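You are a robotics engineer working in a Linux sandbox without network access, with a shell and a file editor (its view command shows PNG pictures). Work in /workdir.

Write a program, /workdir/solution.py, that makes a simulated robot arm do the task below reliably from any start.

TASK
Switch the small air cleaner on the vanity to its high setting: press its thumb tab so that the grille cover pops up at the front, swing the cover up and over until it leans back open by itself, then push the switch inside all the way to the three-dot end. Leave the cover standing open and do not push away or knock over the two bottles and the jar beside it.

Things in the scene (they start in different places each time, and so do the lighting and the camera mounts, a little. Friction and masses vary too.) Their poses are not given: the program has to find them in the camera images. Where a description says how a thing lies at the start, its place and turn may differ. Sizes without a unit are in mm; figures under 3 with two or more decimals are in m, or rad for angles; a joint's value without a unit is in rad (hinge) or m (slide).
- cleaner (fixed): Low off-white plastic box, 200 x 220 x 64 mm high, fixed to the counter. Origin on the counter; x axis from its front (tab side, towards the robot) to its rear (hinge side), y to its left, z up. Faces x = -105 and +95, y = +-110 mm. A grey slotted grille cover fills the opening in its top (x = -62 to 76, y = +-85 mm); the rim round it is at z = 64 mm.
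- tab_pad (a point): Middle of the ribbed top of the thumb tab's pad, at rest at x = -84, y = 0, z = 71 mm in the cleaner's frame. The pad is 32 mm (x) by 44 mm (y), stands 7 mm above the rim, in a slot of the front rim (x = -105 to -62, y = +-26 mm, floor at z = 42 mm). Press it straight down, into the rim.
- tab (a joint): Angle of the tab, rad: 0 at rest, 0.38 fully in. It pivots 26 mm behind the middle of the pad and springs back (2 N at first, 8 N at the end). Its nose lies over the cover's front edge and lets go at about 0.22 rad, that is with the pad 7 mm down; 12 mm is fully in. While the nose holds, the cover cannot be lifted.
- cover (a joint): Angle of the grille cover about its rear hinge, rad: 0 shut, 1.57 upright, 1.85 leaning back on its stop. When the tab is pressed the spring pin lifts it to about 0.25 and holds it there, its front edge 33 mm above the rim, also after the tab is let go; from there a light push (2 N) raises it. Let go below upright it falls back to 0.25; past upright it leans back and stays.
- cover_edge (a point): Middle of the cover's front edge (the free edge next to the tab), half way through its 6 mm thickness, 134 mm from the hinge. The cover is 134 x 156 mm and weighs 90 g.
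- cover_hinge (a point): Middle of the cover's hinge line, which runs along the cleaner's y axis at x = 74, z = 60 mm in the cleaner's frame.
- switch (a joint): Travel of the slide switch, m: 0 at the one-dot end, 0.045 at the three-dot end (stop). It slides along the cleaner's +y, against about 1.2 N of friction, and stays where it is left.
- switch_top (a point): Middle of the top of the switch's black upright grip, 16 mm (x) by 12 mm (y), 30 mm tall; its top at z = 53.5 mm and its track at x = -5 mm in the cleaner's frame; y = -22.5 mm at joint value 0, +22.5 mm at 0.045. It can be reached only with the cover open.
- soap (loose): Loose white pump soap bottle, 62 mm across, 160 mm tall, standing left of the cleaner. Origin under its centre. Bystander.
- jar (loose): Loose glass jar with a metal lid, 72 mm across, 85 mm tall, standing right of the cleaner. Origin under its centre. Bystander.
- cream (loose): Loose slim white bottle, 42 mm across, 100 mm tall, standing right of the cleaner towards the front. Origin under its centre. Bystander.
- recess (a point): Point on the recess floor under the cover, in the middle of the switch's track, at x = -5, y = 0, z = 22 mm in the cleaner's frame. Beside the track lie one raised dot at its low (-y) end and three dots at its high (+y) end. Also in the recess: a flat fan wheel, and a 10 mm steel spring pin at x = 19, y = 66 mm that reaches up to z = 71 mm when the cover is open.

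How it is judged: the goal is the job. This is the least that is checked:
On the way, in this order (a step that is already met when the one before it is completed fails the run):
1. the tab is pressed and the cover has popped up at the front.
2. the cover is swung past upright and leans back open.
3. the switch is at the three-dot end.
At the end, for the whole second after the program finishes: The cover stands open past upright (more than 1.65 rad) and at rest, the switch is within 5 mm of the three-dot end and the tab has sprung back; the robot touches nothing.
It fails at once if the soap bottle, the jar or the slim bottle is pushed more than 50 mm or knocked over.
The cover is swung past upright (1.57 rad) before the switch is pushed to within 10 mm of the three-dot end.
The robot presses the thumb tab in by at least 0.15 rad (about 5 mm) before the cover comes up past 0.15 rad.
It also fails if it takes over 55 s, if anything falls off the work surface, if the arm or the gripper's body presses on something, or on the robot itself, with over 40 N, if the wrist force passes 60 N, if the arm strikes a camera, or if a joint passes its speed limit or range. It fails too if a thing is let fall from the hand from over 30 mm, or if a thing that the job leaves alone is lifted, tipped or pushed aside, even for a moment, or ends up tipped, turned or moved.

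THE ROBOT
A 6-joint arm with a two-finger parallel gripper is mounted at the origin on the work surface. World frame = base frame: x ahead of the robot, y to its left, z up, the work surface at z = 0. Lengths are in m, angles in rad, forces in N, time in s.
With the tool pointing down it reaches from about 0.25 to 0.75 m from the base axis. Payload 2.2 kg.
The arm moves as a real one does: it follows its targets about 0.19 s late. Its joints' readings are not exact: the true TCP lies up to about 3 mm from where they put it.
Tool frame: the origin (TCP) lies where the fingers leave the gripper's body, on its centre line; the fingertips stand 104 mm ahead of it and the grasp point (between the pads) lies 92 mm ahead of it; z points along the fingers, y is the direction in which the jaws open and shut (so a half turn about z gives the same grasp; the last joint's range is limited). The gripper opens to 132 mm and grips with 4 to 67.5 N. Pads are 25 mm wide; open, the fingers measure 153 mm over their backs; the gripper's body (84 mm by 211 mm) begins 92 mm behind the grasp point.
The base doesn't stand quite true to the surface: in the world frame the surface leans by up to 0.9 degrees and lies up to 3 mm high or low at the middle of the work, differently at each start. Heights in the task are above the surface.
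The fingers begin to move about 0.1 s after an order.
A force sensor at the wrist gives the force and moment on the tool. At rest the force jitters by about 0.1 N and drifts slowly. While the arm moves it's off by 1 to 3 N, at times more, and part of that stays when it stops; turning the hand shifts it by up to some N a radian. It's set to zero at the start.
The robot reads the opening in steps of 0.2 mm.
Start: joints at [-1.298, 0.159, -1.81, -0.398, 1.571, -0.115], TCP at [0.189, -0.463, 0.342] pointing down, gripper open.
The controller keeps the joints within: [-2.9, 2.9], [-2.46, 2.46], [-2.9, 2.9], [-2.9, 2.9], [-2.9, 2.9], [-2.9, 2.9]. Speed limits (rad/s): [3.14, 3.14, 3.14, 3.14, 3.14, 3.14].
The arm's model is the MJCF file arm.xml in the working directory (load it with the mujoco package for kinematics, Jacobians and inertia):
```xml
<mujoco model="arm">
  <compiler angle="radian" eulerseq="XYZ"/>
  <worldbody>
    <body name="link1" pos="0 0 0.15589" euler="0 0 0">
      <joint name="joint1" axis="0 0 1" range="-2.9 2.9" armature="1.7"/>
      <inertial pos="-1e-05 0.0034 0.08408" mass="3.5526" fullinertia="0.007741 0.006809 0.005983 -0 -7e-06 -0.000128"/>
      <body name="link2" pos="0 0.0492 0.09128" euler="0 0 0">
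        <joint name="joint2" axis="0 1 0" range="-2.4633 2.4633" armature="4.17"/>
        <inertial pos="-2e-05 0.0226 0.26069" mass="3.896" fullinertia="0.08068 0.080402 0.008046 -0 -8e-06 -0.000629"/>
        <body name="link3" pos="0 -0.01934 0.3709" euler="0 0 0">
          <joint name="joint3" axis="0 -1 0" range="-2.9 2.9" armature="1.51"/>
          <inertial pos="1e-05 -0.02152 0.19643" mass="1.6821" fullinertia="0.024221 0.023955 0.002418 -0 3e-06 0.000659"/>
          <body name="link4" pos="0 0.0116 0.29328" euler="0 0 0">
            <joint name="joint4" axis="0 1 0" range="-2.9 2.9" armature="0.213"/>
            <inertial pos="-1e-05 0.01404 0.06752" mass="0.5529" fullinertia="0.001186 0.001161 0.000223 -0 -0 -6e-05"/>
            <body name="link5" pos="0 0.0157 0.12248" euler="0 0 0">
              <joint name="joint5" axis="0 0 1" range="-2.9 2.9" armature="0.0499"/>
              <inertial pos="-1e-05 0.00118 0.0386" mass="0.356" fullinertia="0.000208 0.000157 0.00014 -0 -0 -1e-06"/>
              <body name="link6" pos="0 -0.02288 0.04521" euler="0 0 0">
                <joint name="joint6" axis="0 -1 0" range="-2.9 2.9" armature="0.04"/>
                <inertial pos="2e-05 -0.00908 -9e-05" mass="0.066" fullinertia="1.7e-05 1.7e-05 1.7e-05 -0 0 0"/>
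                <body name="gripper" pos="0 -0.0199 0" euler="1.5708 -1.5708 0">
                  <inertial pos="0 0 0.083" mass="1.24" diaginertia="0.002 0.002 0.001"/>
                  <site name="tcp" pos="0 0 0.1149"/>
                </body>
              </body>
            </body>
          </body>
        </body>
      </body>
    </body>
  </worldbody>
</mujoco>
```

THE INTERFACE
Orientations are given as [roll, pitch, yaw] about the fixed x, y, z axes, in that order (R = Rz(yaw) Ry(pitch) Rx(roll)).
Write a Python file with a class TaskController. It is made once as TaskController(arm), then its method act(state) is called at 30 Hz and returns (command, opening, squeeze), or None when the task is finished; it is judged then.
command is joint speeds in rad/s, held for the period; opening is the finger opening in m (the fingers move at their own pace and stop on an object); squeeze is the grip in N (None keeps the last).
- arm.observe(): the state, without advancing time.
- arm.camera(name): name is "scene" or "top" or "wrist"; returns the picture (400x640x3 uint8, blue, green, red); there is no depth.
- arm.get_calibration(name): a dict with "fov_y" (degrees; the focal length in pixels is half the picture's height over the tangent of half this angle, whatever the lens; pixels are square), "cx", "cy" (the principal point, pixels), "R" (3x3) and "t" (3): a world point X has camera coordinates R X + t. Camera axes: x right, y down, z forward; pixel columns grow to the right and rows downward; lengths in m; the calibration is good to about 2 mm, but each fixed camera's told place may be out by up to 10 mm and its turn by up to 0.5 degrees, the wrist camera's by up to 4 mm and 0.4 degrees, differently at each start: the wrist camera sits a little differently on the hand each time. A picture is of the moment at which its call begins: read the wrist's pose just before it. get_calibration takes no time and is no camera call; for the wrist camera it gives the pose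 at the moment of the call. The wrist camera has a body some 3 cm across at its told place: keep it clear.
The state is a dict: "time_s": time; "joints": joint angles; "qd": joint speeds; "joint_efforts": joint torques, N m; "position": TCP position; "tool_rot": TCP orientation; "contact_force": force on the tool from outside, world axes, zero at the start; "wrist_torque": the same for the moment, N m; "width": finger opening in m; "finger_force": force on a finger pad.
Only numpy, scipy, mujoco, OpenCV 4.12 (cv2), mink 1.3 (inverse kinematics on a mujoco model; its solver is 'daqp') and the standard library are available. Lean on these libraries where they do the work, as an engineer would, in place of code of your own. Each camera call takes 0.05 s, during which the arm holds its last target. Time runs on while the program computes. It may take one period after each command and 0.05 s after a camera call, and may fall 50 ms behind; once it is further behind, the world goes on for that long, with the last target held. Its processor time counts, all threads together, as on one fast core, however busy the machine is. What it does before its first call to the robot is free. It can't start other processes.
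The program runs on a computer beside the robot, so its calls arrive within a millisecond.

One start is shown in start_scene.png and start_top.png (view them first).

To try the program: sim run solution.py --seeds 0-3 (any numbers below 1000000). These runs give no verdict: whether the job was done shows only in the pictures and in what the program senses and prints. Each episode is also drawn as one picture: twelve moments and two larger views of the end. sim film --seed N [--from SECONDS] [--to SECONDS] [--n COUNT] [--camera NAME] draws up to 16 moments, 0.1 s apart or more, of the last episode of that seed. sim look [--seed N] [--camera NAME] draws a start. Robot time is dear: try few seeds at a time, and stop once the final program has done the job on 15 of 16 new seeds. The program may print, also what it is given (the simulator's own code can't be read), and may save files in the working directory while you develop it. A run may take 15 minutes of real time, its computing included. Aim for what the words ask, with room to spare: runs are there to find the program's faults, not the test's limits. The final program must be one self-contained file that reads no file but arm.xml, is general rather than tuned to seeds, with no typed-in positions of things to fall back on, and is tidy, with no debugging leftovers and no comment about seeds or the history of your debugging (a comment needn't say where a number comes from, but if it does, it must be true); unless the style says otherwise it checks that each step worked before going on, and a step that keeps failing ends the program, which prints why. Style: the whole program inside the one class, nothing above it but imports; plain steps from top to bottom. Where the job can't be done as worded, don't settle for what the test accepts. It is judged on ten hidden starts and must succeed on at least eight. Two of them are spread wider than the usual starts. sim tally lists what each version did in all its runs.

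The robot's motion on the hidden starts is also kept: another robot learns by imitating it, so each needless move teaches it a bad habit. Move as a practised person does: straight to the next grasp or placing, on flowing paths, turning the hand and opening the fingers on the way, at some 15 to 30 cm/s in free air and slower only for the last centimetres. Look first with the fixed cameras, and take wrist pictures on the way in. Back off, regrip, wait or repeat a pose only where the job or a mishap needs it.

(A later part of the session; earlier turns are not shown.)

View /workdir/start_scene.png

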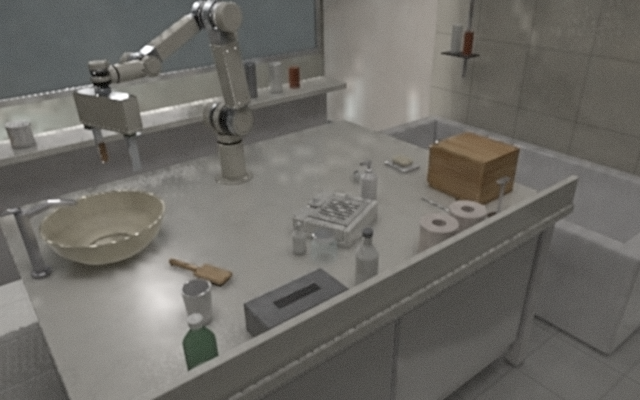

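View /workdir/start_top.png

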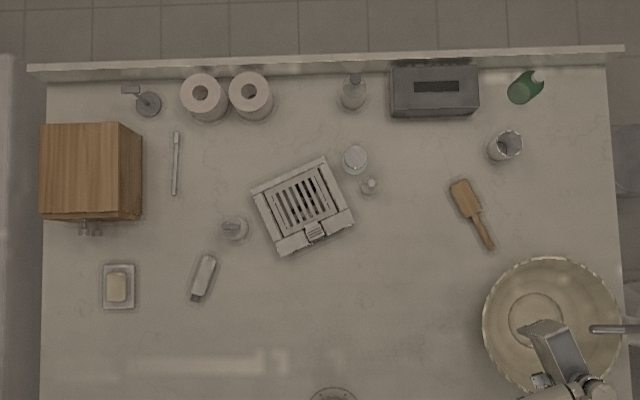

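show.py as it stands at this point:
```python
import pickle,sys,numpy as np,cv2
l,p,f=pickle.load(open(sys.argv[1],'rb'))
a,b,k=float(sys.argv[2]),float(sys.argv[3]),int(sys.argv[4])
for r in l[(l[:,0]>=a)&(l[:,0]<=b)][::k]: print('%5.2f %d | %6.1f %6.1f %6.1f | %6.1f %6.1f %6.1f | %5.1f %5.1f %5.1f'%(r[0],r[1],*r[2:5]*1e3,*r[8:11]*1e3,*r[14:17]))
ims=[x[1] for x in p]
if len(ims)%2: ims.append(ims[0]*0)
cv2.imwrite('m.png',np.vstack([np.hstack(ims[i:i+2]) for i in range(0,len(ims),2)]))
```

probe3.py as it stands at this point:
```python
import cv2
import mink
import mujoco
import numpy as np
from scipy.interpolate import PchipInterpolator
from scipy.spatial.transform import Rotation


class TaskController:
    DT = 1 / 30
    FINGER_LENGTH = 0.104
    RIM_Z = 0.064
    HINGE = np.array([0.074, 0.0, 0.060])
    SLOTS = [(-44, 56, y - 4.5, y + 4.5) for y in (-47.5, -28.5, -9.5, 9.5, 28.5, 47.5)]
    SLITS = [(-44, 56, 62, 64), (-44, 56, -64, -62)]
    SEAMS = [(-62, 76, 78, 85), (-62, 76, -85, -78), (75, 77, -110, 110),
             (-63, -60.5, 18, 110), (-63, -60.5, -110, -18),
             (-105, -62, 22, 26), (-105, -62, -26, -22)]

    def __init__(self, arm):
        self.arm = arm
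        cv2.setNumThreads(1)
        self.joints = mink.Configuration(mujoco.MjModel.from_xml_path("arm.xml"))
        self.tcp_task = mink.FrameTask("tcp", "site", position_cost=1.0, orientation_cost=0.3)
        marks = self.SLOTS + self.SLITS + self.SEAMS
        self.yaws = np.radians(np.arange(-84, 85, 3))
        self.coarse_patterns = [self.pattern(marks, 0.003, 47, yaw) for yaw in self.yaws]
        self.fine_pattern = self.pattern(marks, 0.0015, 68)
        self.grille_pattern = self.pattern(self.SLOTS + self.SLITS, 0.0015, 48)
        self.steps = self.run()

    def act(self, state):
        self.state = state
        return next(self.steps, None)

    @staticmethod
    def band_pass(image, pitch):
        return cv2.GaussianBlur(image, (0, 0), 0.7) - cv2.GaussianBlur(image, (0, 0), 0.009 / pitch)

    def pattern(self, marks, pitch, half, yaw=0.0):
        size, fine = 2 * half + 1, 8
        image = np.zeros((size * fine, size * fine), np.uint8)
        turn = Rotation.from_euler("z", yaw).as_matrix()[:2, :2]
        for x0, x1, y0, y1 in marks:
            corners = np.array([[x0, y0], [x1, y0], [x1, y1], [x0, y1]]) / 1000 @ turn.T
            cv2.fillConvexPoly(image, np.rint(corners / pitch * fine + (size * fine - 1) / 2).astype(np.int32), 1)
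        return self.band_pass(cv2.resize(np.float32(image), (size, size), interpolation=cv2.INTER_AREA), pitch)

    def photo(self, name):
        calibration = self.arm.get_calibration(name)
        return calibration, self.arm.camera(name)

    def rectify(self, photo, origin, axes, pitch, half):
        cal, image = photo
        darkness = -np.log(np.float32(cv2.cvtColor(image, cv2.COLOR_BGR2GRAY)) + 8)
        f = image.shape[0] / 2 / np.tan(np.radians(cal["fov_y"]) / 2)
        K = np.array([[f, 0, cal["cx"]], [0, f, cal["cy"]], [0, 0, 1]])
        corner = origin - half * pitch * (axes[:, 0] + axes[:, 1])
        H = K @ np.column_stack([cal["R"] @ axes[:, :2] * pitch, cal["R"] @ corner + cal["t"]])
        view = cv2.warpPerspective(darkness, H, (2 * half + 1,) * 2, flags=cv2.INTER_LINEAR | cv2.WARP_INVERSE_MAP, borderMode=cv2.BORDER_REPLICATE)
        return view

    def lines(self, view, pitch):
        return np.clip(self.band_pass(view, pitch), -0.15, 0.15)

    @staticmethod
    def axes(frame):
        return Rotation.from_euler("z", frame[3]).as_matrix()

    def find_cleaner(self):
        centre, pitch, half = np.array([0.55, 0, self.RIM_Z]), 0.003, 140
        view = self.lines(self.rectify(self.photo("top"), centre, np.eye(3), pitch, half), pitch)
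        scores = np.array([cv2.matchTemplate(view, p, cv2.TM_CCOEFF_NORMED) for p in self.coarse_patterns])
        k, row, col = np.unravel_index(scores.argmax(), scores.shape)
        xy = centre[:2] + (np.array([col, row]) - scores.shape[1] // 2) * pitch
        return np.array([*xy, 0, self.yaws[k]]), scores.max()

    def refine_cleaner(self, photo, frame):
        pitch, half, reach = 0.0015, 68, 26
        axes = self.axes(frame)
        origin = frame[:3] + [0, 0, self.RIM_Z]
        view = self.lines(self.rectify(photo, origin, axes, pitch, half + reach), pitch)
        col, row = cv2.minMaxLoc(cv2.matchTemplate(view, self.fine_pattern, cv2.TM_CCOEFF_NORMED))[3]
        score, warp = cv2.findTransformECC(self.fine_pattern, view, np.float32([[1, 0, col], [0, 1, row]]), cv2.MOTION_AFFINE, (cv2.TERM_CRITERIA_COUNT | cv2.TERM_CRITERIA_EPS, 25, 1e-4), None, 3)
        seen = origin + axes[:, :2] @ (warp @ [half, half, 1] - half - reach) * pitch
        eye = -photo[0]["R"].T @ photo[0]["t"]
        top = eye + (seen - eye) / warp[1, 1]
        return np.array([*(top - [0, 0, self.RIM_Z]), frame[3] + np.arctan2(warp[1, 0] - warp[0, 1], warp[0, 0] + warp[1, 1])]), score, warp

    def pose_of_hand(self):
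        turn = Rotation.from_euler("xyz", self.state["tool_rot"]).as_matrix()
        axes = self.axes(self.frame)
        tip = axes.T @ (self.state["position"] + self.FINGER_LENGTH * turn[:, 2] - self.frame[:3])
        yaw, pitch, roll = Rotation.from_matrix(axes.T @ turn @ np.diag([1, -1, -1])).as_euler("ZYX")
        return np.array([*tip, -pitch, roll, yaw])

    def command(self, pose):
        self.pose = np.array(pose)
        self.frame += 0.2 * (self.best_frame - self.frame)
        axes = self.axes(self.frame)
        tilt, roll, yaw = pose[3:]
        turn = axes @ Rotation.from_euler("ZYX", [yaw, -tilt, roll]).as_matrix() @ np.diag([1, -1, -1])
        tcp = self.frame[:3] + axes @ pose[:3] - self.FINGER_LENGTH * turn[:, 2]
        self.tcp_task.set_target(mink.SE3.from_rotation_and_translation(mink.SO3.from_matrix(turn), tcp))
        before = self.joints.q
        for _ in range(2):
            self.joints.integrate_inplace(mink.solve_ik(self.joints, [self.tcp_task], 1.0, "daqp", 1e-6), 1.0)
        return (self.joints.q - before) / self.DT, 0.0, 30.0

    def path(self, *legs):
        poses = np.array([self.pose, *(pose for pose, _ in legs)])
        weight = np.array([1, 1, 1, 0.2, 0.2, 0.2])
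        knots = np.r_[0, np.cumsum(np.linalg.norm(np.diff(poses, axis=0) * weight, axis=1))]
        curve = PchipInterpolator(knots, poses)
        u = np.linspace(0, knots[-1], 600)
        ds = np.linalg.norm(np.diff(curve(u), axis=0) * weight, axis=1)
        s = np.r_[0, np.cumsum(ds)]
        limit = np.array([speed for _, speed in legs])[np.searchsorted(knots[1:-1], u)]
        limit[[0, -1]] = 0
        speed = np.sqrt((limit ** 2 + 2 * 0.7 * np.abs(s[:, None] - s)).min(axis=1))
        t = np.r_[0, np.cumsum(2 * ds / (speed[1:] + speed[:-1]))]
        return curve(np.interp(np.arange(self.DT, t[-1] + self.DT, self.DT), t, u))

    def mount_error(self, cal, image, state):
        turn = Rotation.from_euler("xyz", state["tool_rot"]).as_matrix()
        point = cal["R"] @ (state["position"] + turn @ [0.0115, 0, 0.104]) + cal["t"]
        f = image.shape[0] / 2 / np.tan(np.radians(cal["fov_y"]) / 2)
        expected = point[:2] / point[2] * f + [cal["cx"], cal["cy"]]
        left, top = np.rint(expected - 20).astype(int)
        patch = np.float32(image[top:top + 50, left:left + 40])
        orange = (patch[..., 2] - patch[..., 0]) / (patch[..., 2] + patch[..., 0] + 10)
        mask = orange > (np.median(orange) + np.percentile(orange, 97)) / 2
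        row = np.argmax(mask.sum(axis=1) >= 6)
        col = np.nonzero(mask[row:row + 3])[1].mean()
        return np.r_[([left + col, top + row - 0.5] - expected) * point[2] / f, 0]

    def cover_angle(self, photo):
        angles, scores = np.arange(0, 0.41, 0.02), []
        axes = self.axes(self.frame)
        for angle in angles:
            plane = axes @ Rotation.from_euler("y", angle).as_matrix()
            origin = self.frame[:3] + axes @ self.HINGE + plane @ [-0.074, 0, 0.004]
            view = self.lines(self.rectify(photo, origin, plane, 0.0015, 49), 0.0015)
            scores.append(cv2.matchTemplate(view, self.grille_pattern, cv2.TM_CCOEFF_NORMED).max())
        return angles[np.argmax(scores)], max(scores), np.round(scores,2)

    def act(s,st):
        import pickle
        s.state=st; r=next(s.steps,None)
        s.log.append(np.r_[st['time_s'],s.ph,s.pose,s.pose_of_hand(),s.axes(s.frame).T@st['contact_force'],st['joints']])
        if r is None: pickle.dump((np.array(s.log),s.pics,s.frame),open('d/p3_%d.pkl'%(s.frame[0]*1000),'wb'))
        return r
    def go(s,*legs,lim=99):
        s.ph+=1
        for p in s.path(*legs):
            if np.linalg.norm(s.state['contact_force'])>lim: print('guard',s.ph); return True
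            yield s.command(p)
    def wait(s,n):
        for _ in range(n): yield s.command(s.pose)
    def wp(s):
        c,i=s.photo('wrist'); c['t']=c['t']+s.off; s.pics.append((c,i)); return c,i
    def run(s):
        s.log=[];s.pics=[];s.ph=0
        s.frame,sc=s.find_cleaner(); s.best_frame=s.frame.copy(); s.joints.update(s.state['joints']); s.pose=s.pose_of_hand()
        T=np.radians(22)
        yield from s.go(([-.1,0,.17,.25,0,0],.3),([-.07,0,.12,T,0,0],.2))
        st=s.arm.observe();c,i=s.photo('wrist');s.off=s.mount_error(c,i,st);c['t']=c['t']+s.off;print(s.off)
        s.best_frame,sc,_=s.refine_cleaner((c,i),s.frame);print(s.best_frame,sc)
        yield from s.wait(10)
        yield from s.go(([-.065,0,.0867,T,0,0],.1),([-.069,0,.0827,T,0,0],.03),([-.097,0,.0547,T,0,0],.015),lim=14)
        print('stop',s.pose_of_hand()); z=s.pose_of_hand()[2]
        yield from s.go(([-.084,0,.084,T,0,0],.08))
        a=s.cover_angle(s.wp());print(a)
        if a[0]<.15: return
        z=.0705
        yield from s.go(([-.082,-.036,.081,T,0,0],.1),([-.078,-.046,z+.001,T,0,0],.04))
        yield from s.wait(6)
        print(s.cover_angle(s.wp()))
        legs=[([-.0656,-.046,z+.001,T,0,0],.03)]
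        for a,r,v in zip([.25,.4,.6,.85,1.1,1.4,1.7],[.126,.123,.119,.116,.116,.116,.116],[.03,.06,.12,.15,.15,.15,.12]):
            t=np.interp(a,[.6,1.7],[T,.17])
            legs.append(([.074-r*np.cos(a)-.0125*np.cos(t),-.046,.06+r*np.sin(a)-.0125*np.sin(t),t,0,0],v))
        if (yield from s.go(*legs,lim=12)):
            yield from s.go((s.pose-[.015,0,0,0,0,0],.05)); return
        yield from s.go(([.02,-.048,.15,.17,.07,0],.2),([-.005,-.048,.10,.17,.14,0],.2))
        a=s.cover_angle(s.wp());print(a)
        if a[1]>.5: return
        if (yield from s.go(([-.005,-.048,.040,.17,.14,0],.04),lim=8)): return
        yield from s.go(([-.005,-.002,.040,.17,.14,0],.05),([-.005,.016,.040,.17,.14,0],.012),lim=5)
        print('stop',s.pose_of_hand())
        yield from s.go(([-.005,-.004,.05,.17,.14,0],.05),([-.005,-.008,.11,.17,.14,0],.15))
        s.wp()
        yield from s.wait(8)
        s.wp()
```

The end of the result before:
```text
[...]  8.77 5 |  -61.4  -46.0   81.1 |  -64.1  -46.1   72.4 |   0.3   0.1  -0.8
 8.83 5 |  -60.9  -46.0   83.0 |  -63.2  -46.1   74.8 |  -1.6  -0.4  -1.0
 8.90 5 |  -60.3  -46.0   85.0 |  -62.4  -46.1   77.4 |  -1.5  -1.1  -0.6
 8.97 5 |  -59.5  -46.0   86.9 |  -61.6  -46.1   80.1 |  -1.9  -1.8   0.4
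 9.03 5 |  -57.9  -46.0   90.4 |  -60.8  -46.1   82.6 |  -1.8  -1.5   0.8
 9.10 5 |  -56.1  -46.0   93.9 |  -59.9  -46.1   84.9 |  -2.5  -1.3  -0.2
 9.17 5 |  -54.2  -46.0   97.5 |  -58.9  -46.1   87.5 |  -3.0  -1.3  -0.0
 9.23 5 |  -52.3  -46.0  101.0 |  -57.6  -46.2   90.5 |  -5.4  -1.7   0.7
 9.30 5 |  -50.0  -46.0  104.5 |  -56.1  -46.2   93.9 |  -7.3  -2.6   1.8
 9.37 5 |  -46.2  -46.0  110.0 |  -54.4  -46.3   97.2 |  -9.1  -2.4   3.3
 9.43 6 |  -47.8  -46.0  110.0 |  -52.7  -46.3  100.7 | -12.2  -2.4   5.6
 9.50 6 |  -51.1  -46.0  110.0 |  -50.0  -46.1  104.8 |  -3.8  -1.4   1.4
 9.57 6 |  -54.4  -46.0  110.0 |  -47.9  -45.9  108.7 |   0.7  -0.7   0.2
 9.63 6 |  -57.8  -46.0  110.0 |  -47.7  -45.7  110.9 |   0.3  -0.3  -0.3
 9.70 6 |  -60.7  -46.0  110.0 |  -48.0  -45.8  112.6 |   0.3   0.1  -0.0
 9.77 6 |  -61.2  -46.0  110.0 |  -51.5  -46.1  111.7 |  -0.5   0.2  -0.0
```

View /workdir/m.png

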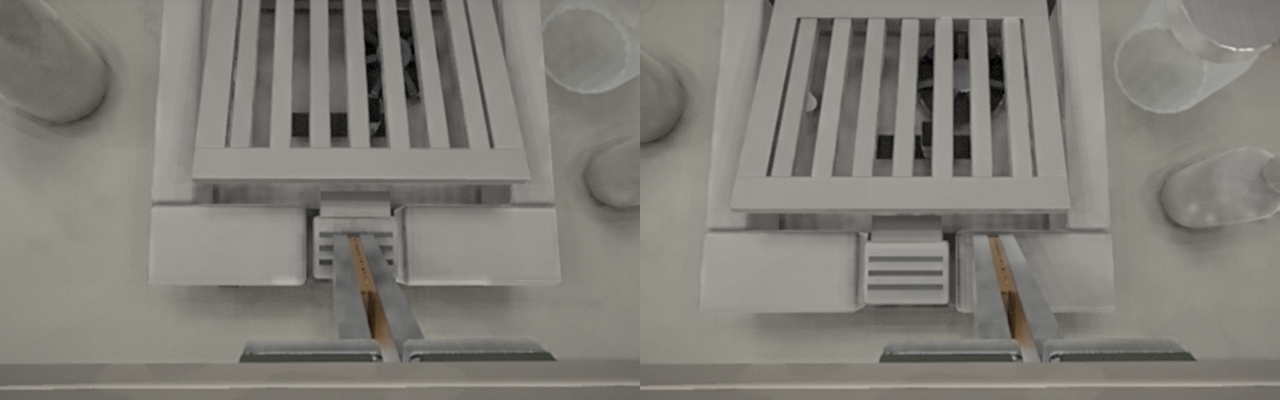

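```bash
cd /workdir; python - <<'E'
s=open('probe3.py').read()
a=s.index("        yield from s.go(([-.065,0,.0867"); b=s.index("        yield from s.go(([.02,-.048")
s=s[:a]+'''        yield from s.go(([-.065,0,.0867,T,0,0],.1),([-.069,0,.0827,T,0,0],.06),([-.0867,0,.065,T,0,0],.04),([-.102,0,.0497,T,0,0],.015),lim=10)
        p=s.pose_of_hand();dz=p[2]-(.0606+.4*(p[0]+.0914));print('stop',p,dz)
        s.best_frame[2]+=dz;s.frame[2]+=dz;s.pose[2]-=dz
        yield from s.go(([-.088,0,.082,T,0,0],.1))
        a=s.cover_angle(s.wp());print(a)
        if a[0]<.15: return
        def tip(th,h,t):
            e=np.array([.074-.134*np.cos(th)-.003*np.sin(th),.06+.134*np.sin(th)-.003*np.cos(th)])
            p=e+h*np.array([np.sin(t),-np.cos(t)])-.0125*np.array([np.cos(t),np.sin(t)])
            return np.array([p[0],-.046,p[1],t,0,0])
        legs=[([-.08,-.038,.079,T,0,0],.1),([-.074,-.046,.072,T,0,0],.06),(tip(.22,.0105,T),.025),(tip(.25,.0105,T),.025),(tip(.35,.010,T),.04),(tip(.5,.009,T),.07),(tip(.65,.010,T),.1),(tip(.9,.016,T),.15),(tip(1.2,.018,.3),.15),(tip(1.5,.018,.22),.15),(tip(1.68,.018,.17),.12)]
        print(np.array([l[0] for l in legs]).round(4))
        if (yield from s.go(*legs,lim=22)):
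            yield from s.go((s.pose-[.015,0,0,0,0,0],.05)); return
'''+s[b:]
open('probe3.py','w').write(s)
E
rm d/p3*; sim run probe3.py --seeds 0; python show.py d/p3_*.pkl 4 20 2
```

View /workdir/m.png

```text
seed 0: ran (15.97 s)
  peaks (forces smoothed over 0.04 s; joint_speed as a share of its limit): {'wrist_N': 12.89, 'joint_speed': 0.46}
  printed:
    [0.0016869  0.00321741 0.        ]
    [ 0.56733651 -0.0971181   0.00456892 -0.42297101] 0.9110963279969775
    guard 2
    stop [-9.47660016e-02  3.43869769e-04  5.71845668e-02  3.94736589e-01
      1.84696592e-03 -1.33408665e-03] -0.0020690325115384003
    (np.float64(0.26), np.float32(0.8153899), array([0.34, 0.37, 0.4 , 0.44, 0.47, 0.51, 0.55, 0.6 , 0.64, 0.68, 0.72,
           0.76, 0.8 , 0.82, 0.81, 0.78, 0.73, 0.68, 0.63, 0.58, 0.53],
          dtype=float32))
    [[-0.08   -0.038   0.079   0.384   0.      0.    ]
     [-0.074  -0.046   0.072   0.384   0.      0.    ]
     [-0.0651 -0.046   0.0719  0.384   0.      0.    ]
     [-0.0642 -0.046   0.0758  0.384   0.      0.    ]
     [-0.0607 -0.046   0.0892  0.384   0.      0.    ]
     [-0.0533 -0.046   0.1086  0.384   0.      0.    ]
     [-0.0423 -0.046   0.1248  0.384   0.      0.    ]
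     [-0.0172 -0.046   0.1436  0.384   0.      0.    ]
     [ 0.016  -0.046   0.1629  0.3     0.      0.    ]
     [ 0.0533 -0.046   0.1732  0.22    0.      0.    ]
     [ 0.0763 -0.046   0.1737  0.17    0.      0.    ]]
    (np.float64(0.4), np.float32(0.027851688), array([-0.  , -0.  ,  0.  ,  0.  ,  0.01,  0.01,  0.01,  0.01,  0.01,
            0.01,  0.  ,  0.  ,  0.  ,  0.  ,  0.01,  0.01,  0.01,  0.02,
            0.02,  0.02,  0.03], dtype=float32))
    guard 7
    stop [-0.0036667   0.00509418  0.04127628  0.17403738  0.13867454 -0.00083379]
seed 0 drawn, picture: /workdir/pics/film_8_0.png
1 run
 4.00 2 |  -83.4    0.0   68.3 |  -76.5   -0.8   75.1 |  -1.1  -0.1  -0.3
 4.07 2 |  -85.3    0.0   66.4 |  -78.1   -1.2   73.3 |   0.9   0.5   2.3
 4.13 2 |  -86.8    0.0   64.9 |  -79.4   -1.2   72.0 |   1.4   0.0   1.8
 4.20 2 |  -87.5    0.0   64.2 |  -81.2   -1.2   70.2 |   1.9   0.1   2.3
 4.27 2 |  -88.2    0.0   63.5 |  -83.1   -1.2   68.3 |   1.8  -0.7   2.3
 4.33 2 |  -88.9    0.0   62.8 |  -84.6   -1.1   66.8 |   1.0  -0.9   2.2
 4.40 2 |  -89.6    0.0   62.1 |  -85.8   -0.9   65.6 |   0.8  -1.0   2.6
 4.47 2 |  -90.4    0.0   61.3 |  -86.8   -0.6   64.8 |   1.2  -0.9   2.3
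 4.53 2 |  -91.1    0.0   60.6 |  -87.6   -0.4   64.0 |   1.4  -0.8   2.6
 4.60 2 |  -91.8    0.0   59.9 |  -88.5   -0.2   63.2 |   1.5  -0.8   3.0
 4.67 2 |  -92.5    0.0   59.2 |  -89.3   -0.0   62.5 |   1.6  -1.5   2.8
 4.73 2 |  -93.2    0.0   58.5 |  -90.0    0.1   61.7 |   1.7  -1.0   3.5
 4.80 2 |  -93.9    0.0   57.8 |  -90.8    0.2   61.0 |   1.4  -0.9   3.0
 4.87 2 |  -94.6    0.0   57.1 |  -91.6    0.3   60.2 |   1.7  -0.8   3.5
 4.93 2 |  -95.3    0.0   56.4 |  -92.3    0.3   59.5 |   1.6   0.2   3.6
 5.00 2 |  -96.0    0.0   55.7 |  -93.0    0.3   58.8 |   1.7  -0.4   3.6
 5.07 2 |  -96.7    0.0   55.0 |  -93.8    0.3   58.1 |   1.7  -0.5   3.2
 5.13 2 |  -97.4    0.0   54.3 |  -94.5    0.3   57.3 |   1.0  -0.6   3.3
 5.20 2 |  -98.1    0.0   53.6 |  -94.6    0.3   57.3 |   2.7  -0.6   5.9
 5.27 2 |  -98.8    0.0   52.9 |  -94.7    0.3   57.2 |   3.6  -0.7   7.7
 5.33 2 |  -99.5    0.0   52.2 |  -94.7    0.3   57.2 |   4.1  -0.7   9.1
 5.40 3 |  -99.0    0.0   55.7 |  -94.8    0.3   59.2 |   4.8  -0.5  10.3
 5.47 3 |  -97.2    0.0   60.0 |  -94.9    0.3   59.2 |   5.3  -0.7  11.7
 5.53 3 |  -94.6    0.0   66.1 |  -95.0    0.3   59.2 |   5.1  -0.7  11.2
 5.60 3 |  -92.1    0.0   72.2 |  -95.8    0.2   58.9 |   3.8   0.3   9.1
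 5.67 3 |  -89.6    0.0   78.1 |  -98.2   -0.3   58.4 |   1.7   0.3   3.2
 5.73 3 |  -88.3    0.0   81.4 |  -98.6   -0.5   61.1 |   1.3  -0.8   2.9
 5.80 3 |  -88.0    0.0   82.0 |  -96.9   -0.1   66.0 |   0.7  -1.8   2.4
 5.92 4 |  -88.0   -1.6   82.0 |  -93.8    0.8   73.4 |   0.5  -0.7   1.5
 5.98 4 |  -87.8   -6.2   81.9 |  -92.6    1.5   76.0 |   0.1   0.1   0.4
 6.05 4 |  -87.1  -12.8   81.8 |  -91.4    1.3   78.0 |  -0.4   0.5   0.1
 6.12 4 |  -85.9  -19.4   81.4 |  -90.0   -1.2   79.6 |  -0.8   0.5   0.2
 6.18 4 |  -84.3  -25.8   80.8 |  -88.3   -5.6   80.4 |  -0.8  -0.1   0.8
 6.25 4 |  -82.3  -32.1   80.0 |  -86.3  -11.4   80.8 |  -1.1  -0.7  -0.5
 6.32 4 |  -80.2  -37.6   79.1 |  -83.9  -17.7   81.8 |  -0.9  -1.3   0.7
 6.38 4 |  -78.7  -40.9   77.4 |  -82.0  -24.3   82.6 |  -0.4  -0.7  -0.3
 6.45 4 |  -77.3  -43.6   74.8 |  -80.0  -30.4   83.4 |  -0.6  -0.2  -0.0
 6.52 4 |  -75.1  -45.7   72.4 |  -78.3  -35.4   82.6 |  -1.0  -1.6  -0.2
 6.58 4 |  -73.1  -46.0   72.0 |  -77.5  -39.4   80.0 |  -0.6  -1.3  -0.1
 6.65 4 |  -71.4  -46.0   72.0 |  -77.5  -42.6   76.3 |   0.4  -0.5  -0.4
 6.72 4 |  -69.8  -46.0   71.9 |  -77.3  -44.6   73.3 |  -0.2  -0.7  -0.2
 6.78 4 |  -68.1  -46.0   71.9 |  -75.1  -45.5   72.4 |  -0.7  -0.7  -0.8
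 6.85 4 |  -66.4  -46.0   71.9 |  -72.1  -45.7   73.0 |   0.4  -0.1   0.4
 6.92 4 |  -64.9  -46.0   72.1 |  -69.2  -45.7   74.0 |  -0.9  -0.5   0.8
 6.98 4 |  -64.6  -46.0   73.8 |  -67.3  -45.8   73.9 |  -0.3  -0.1   0.1
 7.05 4 |  -64.3  -46.0   75.4 |  -66.0  -45.8   73.6 |  -0.1  -0.5   0.3
 7.12 4 |  -63.8  -46.0   77.7 |  -65.4  -45.8   72.9 |  -0.6  -0.0   0.2
 7.18 4 |  -63.2  -46.0   80.3 |  -65.5  -45.9   71.9 |  -0.7  -0.0  -0.5
 7.25 4 |  -62.5  -46.0   82.9 |  -65.2  -46.0   72.9 |  -0.8  -0.0  -1.2
 7.32 4 |  -61.8  -46.0   85.5 |  -64.3  -46.0   75.7 |  -0.2   0.2  -0.3
 7.38 4 |  -61.1  -46.0   88.0 |  -63.4  -46.0   78.8 |  -0.9  -0.3  -0.4
 7.45 4 |  -60.1  -46.0   91.2 |  -62.5  -46.0   82.0 |  -1.2   0.2  -0.6
 7.52 4 |  -58.6  -46.0   95.6 |  -61.5  -46.0   85.1 |  -0.5  -0.2  -0.7
 7.58 4 |  -57.0  -46.0  100.0 |  -60.6  -46.0   88.2 |  -0.1  -0.2  -1.2
 7.65 4 |  -55.3  -46.0  104.3 |  -59.5  -45.9   91.8 |  -1.1  -0.8  -1.1
 7.72 4 |  -53.3  -46.0  108.5 |  -58.0  -45.9   95.9 |  -0.9   0.1  -1.0
 7.78 4 |  -50.3  -46.0  113.9 |  -56.4  -45.9  100.2 |  -0.6   0.4  -0.9
 7.85 4 |  -46.7  -46.0  119.5 |  -54.6  -45.9  104.5 |  -0.4   0.1  -0.5
 7.92 4 |  -42.4  -46.0  124.6 |  -52.4  -45.9  109.0 |  -1.6   0.9  -0.0
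 7.98 4 |  -36.4  -46.0  130.3 |  -49.5  -45.9  114.0 |  -1.7  -1.2  -0.7
 8.05 4 |  -28.4  -46.0  136.3 |  -45.9  -46.0  119.2 |  -3.3  -0.5  -0.1
 8.12 4 |  -20.0  -46.0  141.8 |  -41.4  -45.9  124.5 |  -3.5  -0.4   1.0
 8.18 4 |  -11.7  -46.0  147.2 |  -35.2  -45.8  130.2 |  -2.9   0.3   0.5
 8.25 4 |   -3.9  -46.0  152.4 |  -28.0  -45.7  135.8 |  -1.2  -0.8   0.3
 8.32 4 |    3.5  -46.0  156.9 |  -20.5  -45.7  141.1 |  -1.7  -0.9   0.4
 8.38 4 |   11.2  -46.0  160.9 |  -12.9  -45.7  145.9 |  -1.7  -1.1   1.0
 8.45 4 |   19.6  -46.0  164.3 |   -5.1  -45.7  150.8 |  -2.4  -1.2   0.4
 8.52 4 |   28.3  -46.0  167.5 |    2.9  -45.7  155.6 |  -2.3   0.3   0.2
 8.58 4 |   37.1  -46.0  170.4 |   11.2  -45.8  160.2 |  -0.6  -0.3  -2.3
 8.65 4 |   46.2  -46.0  172.4 |   19.6  -45.7  166.1 |  -0.0  -2.6  -2.0
 8.72 4 |   54.5  -46.0  173.2 |   28.6  -45.6  172.0 |  -0.4  -0.5   1.6
 8.78 4 |   61.8  -46.0  173.4 |   37.5  -45.7  175.8 |   1.1   0.7  -0.2
 8.85 4 |   69.0  -46.0  173.6 |   46.0  -45.7  178.1 |  -1.7  -0.2  -1.2
 8.92 4 |   74.0  -46.0  173.7 |   53.9  -45.7  179.4 |  -1.0  -0.4   0.7
 8.98 4 |   76.1  -46.0  173.7 |   61.3  -45.7  180.2 |  -0.3  -0.8   0.8
 9.05 5 |   76.0  -46.0  173.6 |   67.7  -45.8  180.8 |  -0.2  -1.3   0.4
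 9.12 5 |   72.9  -46.1  173.3 |   72.3  -45.9  181.2 |   0.1  -0.8   0.4
 9.18 5 |   66.9  -46.4  172.3 |   74.5  -45.9  181.0 |   0.5  -0.3   0.4
 9.25 5 |   58.0  -46.8  170.1 |   74.2  -45.9  179.6 |  -0.8  -0.2  -1.7
 9.32 5 |   46.6  -47.3  166.2 |   72.5  -45.9  177.7 |   1.2  -0.1   0.1
 9.38 5 |   34.9  -47.7  160.6 |   65.9  -46.1  172.1 |   0.5  -0.6   0.2
 9.45 5 |   24.1  -48.0  153.5 |   57.3  -46.5  167.8 |   0.1   0.1   0.8
 9.52 5 |   14.9  -48.0  144.6 |   47.8  -46.8  163.8 |  -1.1  -0.1  -0.1
 9.58 5 |    7.5  -48.0  134.1 |   37.9  -47.2  158.8 |   0.3   0.1   0.5
 9.65 5 |    1.8  -48.0  122.6 |   28.3  -47.4  152.0 |   1.0  -0.6   0.8
 9.72 5 |   -1.8  -48.0  112.8 |   19.6  -47.6  143.6 |  -1.2  -0.9  -1.4
 9.78 5 |   -3.8  -48.0  105.6 |   12.6  -47.8  136.2 |  -1.1  -0.0   0.3
 9.85 5 |   -4.7  -48.0  101.3 |    7.4  -47.8  128.4 |  -1.1  -0.5   0.8
 9.92 5 |   -5.0  -48.0  100.0 |    3.2  -48.0  120.0 |  -1.4   0.2  -1.5
10.03 6 |   -5.0  -48.0   98.5 |   -1.3  -48.2  109.3 |  -0.9   0.9  -1.5
10.10 6 |   -5.0  -48.0   95.8 |   -2.2  -48.2  106.3 |  -0.1  -0.1  -0.2
10.17 6 |   -5.0  -48.0   93.1 |   -2.6  -48.1  103.9 |  -1.1   0.2  -0.0
10.23 6 |   -5.0  -48.0   90.5 |   -3.0  -48.0  101.2 |  -1.5  -0.0   0.2
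10.30 6 |   -5.0  -48.0   87.8 |   -3.4  -48.0   98.3 |  -0.2  -0.5   0.4
10.37 6 |   -5.0  -48.0   85.1 |   -3.7  -47.9   95.2 |  -0.1  -0.7  -0.5
10.43 6 |   -5.0  -48.0   82.5 |   -3.9  -47.9   92.2 |  -0.3   0.1   0.1
10.50 6 |   -5.0  -48.0   79.8 |   -4.0  -47.9   89.3 |  -0.2  -0.4   0.6
10.57 6 |   -5.0  -48.0   77.1 |   -4.1  -47.9   86.5 |  -0.3  -0.6   0.1
10.63 6 |   -5.0  -48.0   74.5 |   -4.2  -47.9   83.8 |   0.4  -0.7   0.2
10.70 6 |   -5.0  -48.0   71.8 |   -4.2  -47.9   81.1 |   0.4  -0.3   0.7
10.77 6 |   -5.0  -48.0   69.1 |   -4.2  -48.0   78.4 |  -0.8  -0.8   0.4
10.83 6 |   -5.0  -48.0   66.5 |   -4.2  -48.0   75.7 |  -0.5  -0.7  -0.3
10.90 6 |   -5.0  -48.0   63.8 |   -4.2  -48.0   73.0 |   0.2  -0.3  -0.1
10.97 6 |   -5.0  -48.0   61.1 |   -4.2  -48.0   70.3 |  -0.3   0.1  -0.2
11.03 6 |   -5.0  -48.0   58.5 |   -4.2  -48.0   67.6 |  -0.0  -0.6   0.3
11.10 6 |   -5.0  -48.0   55.8 |   -4.2  -48.0   65.0 |  -0.1  -0.8  -0.2
11.17 6 |   -5.0  -48.0   53.1 |   -4.3  -48.0   62.3 |  -1.3  -0.2  -0.2
11.23 6 |   -5.0  -48.0   50.5 |   -4.2  -48.0   59.6 |  -0.9   0.2   0.1
11.30 6 |   -5.0  -48.0   47.8 |   -4.2  -48.0   56.9 |  -0.6  -0.9   0.3
11.37 6 |   -5.0  -48.0   45.1 |   -4.3  -48.0   54.3 |  -0.5  -0.6  -0.1
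11.43 6 |   -5.0  -48.0   42.5 |   -4.3  -48.0   51.6 |  -0.1  -0.5  -0.8
11.50 6 |   -5.0  -48.0   40.2 |   -4.3  -48.0   48.9 |  -0.4  -0.4  -1.2
11.57 7 |   -5.0  -47.6   40.0 |   -4.2  -48.0   46.3 |  -0.8  -0.2  -0.0
11.63 7 |   -5.0  -44.8   40.0 |   -4.4  -48.0   43.8 |  -0.4  -0.6   0.6
11.70 7 |   -5.0  -41.5   40.0 |   -4.4  -48.0   42.2 |  -0.5  -0.6  -0.1
11.77 7 |   -5.0  -38.1   40.0 |   -4.3  -48.0   41.3 |  -0.3  -0.6   0.0
11.83 7 |   -5.0  -34.8   40.0 |   -4.4  -47.1   40.7 |  -0.5  -1.2  -0.1
11.90 7 |   -5.0  -31.5   40.0 |   -4.9  -44.4   40.3 |   0.2  -0.4  -0.0
11.97 7 |   -5.0  -28.1   40.0 |   -5.7  -41.1   39.7 |  -0.1  -0.5  -0.4
12.03 7 |   -5.0  -24.8   40.0 |   -6.6  -37.2   39.1 |  -0.7  -1.0  -0.9
12.10 7 |   -5.0  -21.5   40.0 |   -6.5  -33.3   39.2 |  -0.5  -0.2  -0.6
12.17 7 |   -5.0  -18.1   40.0 |   -5.8  -29.4   39.7 |  -0.3  -0.4  -0.6
12.23 7 |   -5.0  -14.8   40.0 |   -5.5  -26.0   39.8 |  -1.9  -1.5  -0.2
12.30 7 |   -5.0  -11.5   40.0 |   -5.3  -22.4   40.0 |  -2.0  -1.5  -1.1
12.37 7 |   -5.0   -8.1   40.0 |   -5.1  -18.9   40.1 |  -1.6  -1.2  -1.5
12.43 7 |   -5.0   -4.8   40.0 |   -4.8  -15.4   40.4 |  -2.0  -1.5  -0.6
12.50 7 |   -5.0   -2.1   40.0 |   -4.5  -11.9   40.6 |  -1.9  -1.0  -1.1
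12.57 7 |   -5.0   -1.3   40.0 |   -4.3   -8.5   40.8 |  -2.0  -0.4  -1.1
12.63 7 |   -5.0   -0.5   40.0 |   -4.2   -5.6   40.9 |  -1.8  -1.2  -0.6
12.70 7 |   -5.0    0.3   40.0 |   -4.1   -3.4   41.0 |  -1.2  -1.9  -1.0
12.77 7 |   -5.0    1.1   40.0 |   -4.0   -1.8   41.1 |  -1.5  -1.5  -0.9
12.83 7 |   -5.0    1.9   40.0 |   -3.9   -0.7   41.2 |  -1.6  -1.5  -0.7
12.90 7 |   -5.0    2.7   40.0 |   -3.9    0.3   41.2 |  -1.4  -1.4  -1.0
12.97 7 |   -5.0    3.5   40.0 |   -3.8    1.1   41.3 |  -1.1  -1.6  -0.5
13.03 7 |   -5.0    4.3   40.0 |   -3.8    1.9   41.3 |  -1.3  -1.6  -0.7
13.10 7 |   -5.0    5.1   40.0 |   -3.7    2.7   41.3 |  -1.5  -1.2  -1.1
13.17 7 |   -5.0    5.9   40.0 |   -3.7    3.5   41.4 |  -1.3  -1.5  -0.4
13.23 7 |   -5.0    6.7   40.0 |   -3.7    4.3   41.4 |  -1.0  -1.4  -0.5
13.30 7 |   -5.0    7.5   40.0 |   -3.7    5.1   41.4 |  -0.8  -2.4  -0.2
13.37 8 |   -5.0    7.6   40.2 |   -3.7    5.1   41.3 |  -3.0  -5.3   2.6
13.43 8 |   -5.0    5.2   41.7 |   -3.6    5.2   41.3 |  -4.6  -7.3   4.4
13.50 8 |   -5.0    2.3   43.4 |   -3.7    5.2   41.2 |  -4.2  -7.4   5.3
13.57 8 |   -5.0   -0.4   45.3 |   -3.7    5.2   41.2 |  -3.1  -7.3   7.1
13.63 8 |   -5.0   -2.8   47.6 |   -3.8    5.1   41.1 |   1.8  -6.0   4.3
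13.70 8 |   -5.0   -4.1   50.7 |   -4.6    5.0   41.3 |   0.6  -1.1  -0.8
13.77 8 |   -5.0   -5.1   56.1 |   -4.9    4.1   43.0 |  -0.8  -0.2   0.3
13.83 8 |   -5.0   -6.1   64.6 |   -4.2    2.1   46.7 |  -0.8  -1.1  -0.4
13.90 8 |   -5.0   -7.0   74.6 |   -3.8   -0.1   51.6 |  -0.7  -1.1  -0.3
13.97 8 |   -5.0   -7.5   84.6 |   -4.0   -2.3   57.8 |  -1.2  -0.7   0.8
14.03 8 |   -5.0   -7.8   94.6 |   -4.9   -4.1   65.0 |  -1.1  -0.4   0.3
14.10 8 |   -5.0   -8.0  102.8 |   -6.5   -5.3   72.7 |  -1.4   0.1   0.7
14.17 8 |   -5.0   -8.0  107.9 |   -7.0   -6.0   81.4 |  -1.1   0.4   0.6
14.23 8 |   -5.0   -8.0  109.9 |   -6.6   -6.4   90.6 |  -0.8  -0.3  -0.1
14.30 8 |   -5.0   -8.0  110.0 |   -6.2   -6.6   98.3 |  -0.5   0.3   0.8
14.42 8 |   -5.0   -8.0  110.0 |   -5.5   -6.9  106.3 |  -0.1  -0.1   0.3
14.48 8 |   -5.0   -8.0  110.0 |   -5.3   -7.2  108.2 |  -0.6  -0.1   0.4
14.55 8 |   -5.0   -8.0  110.0 |   -5.2   -7.5  109.0 |  -0.4  -0.2  -0.0
14.62 8 |   -5.0   -8.0  110.0 |   -5.1   -7.7  109.5 |  -0.4  -0.4  -0.0
```

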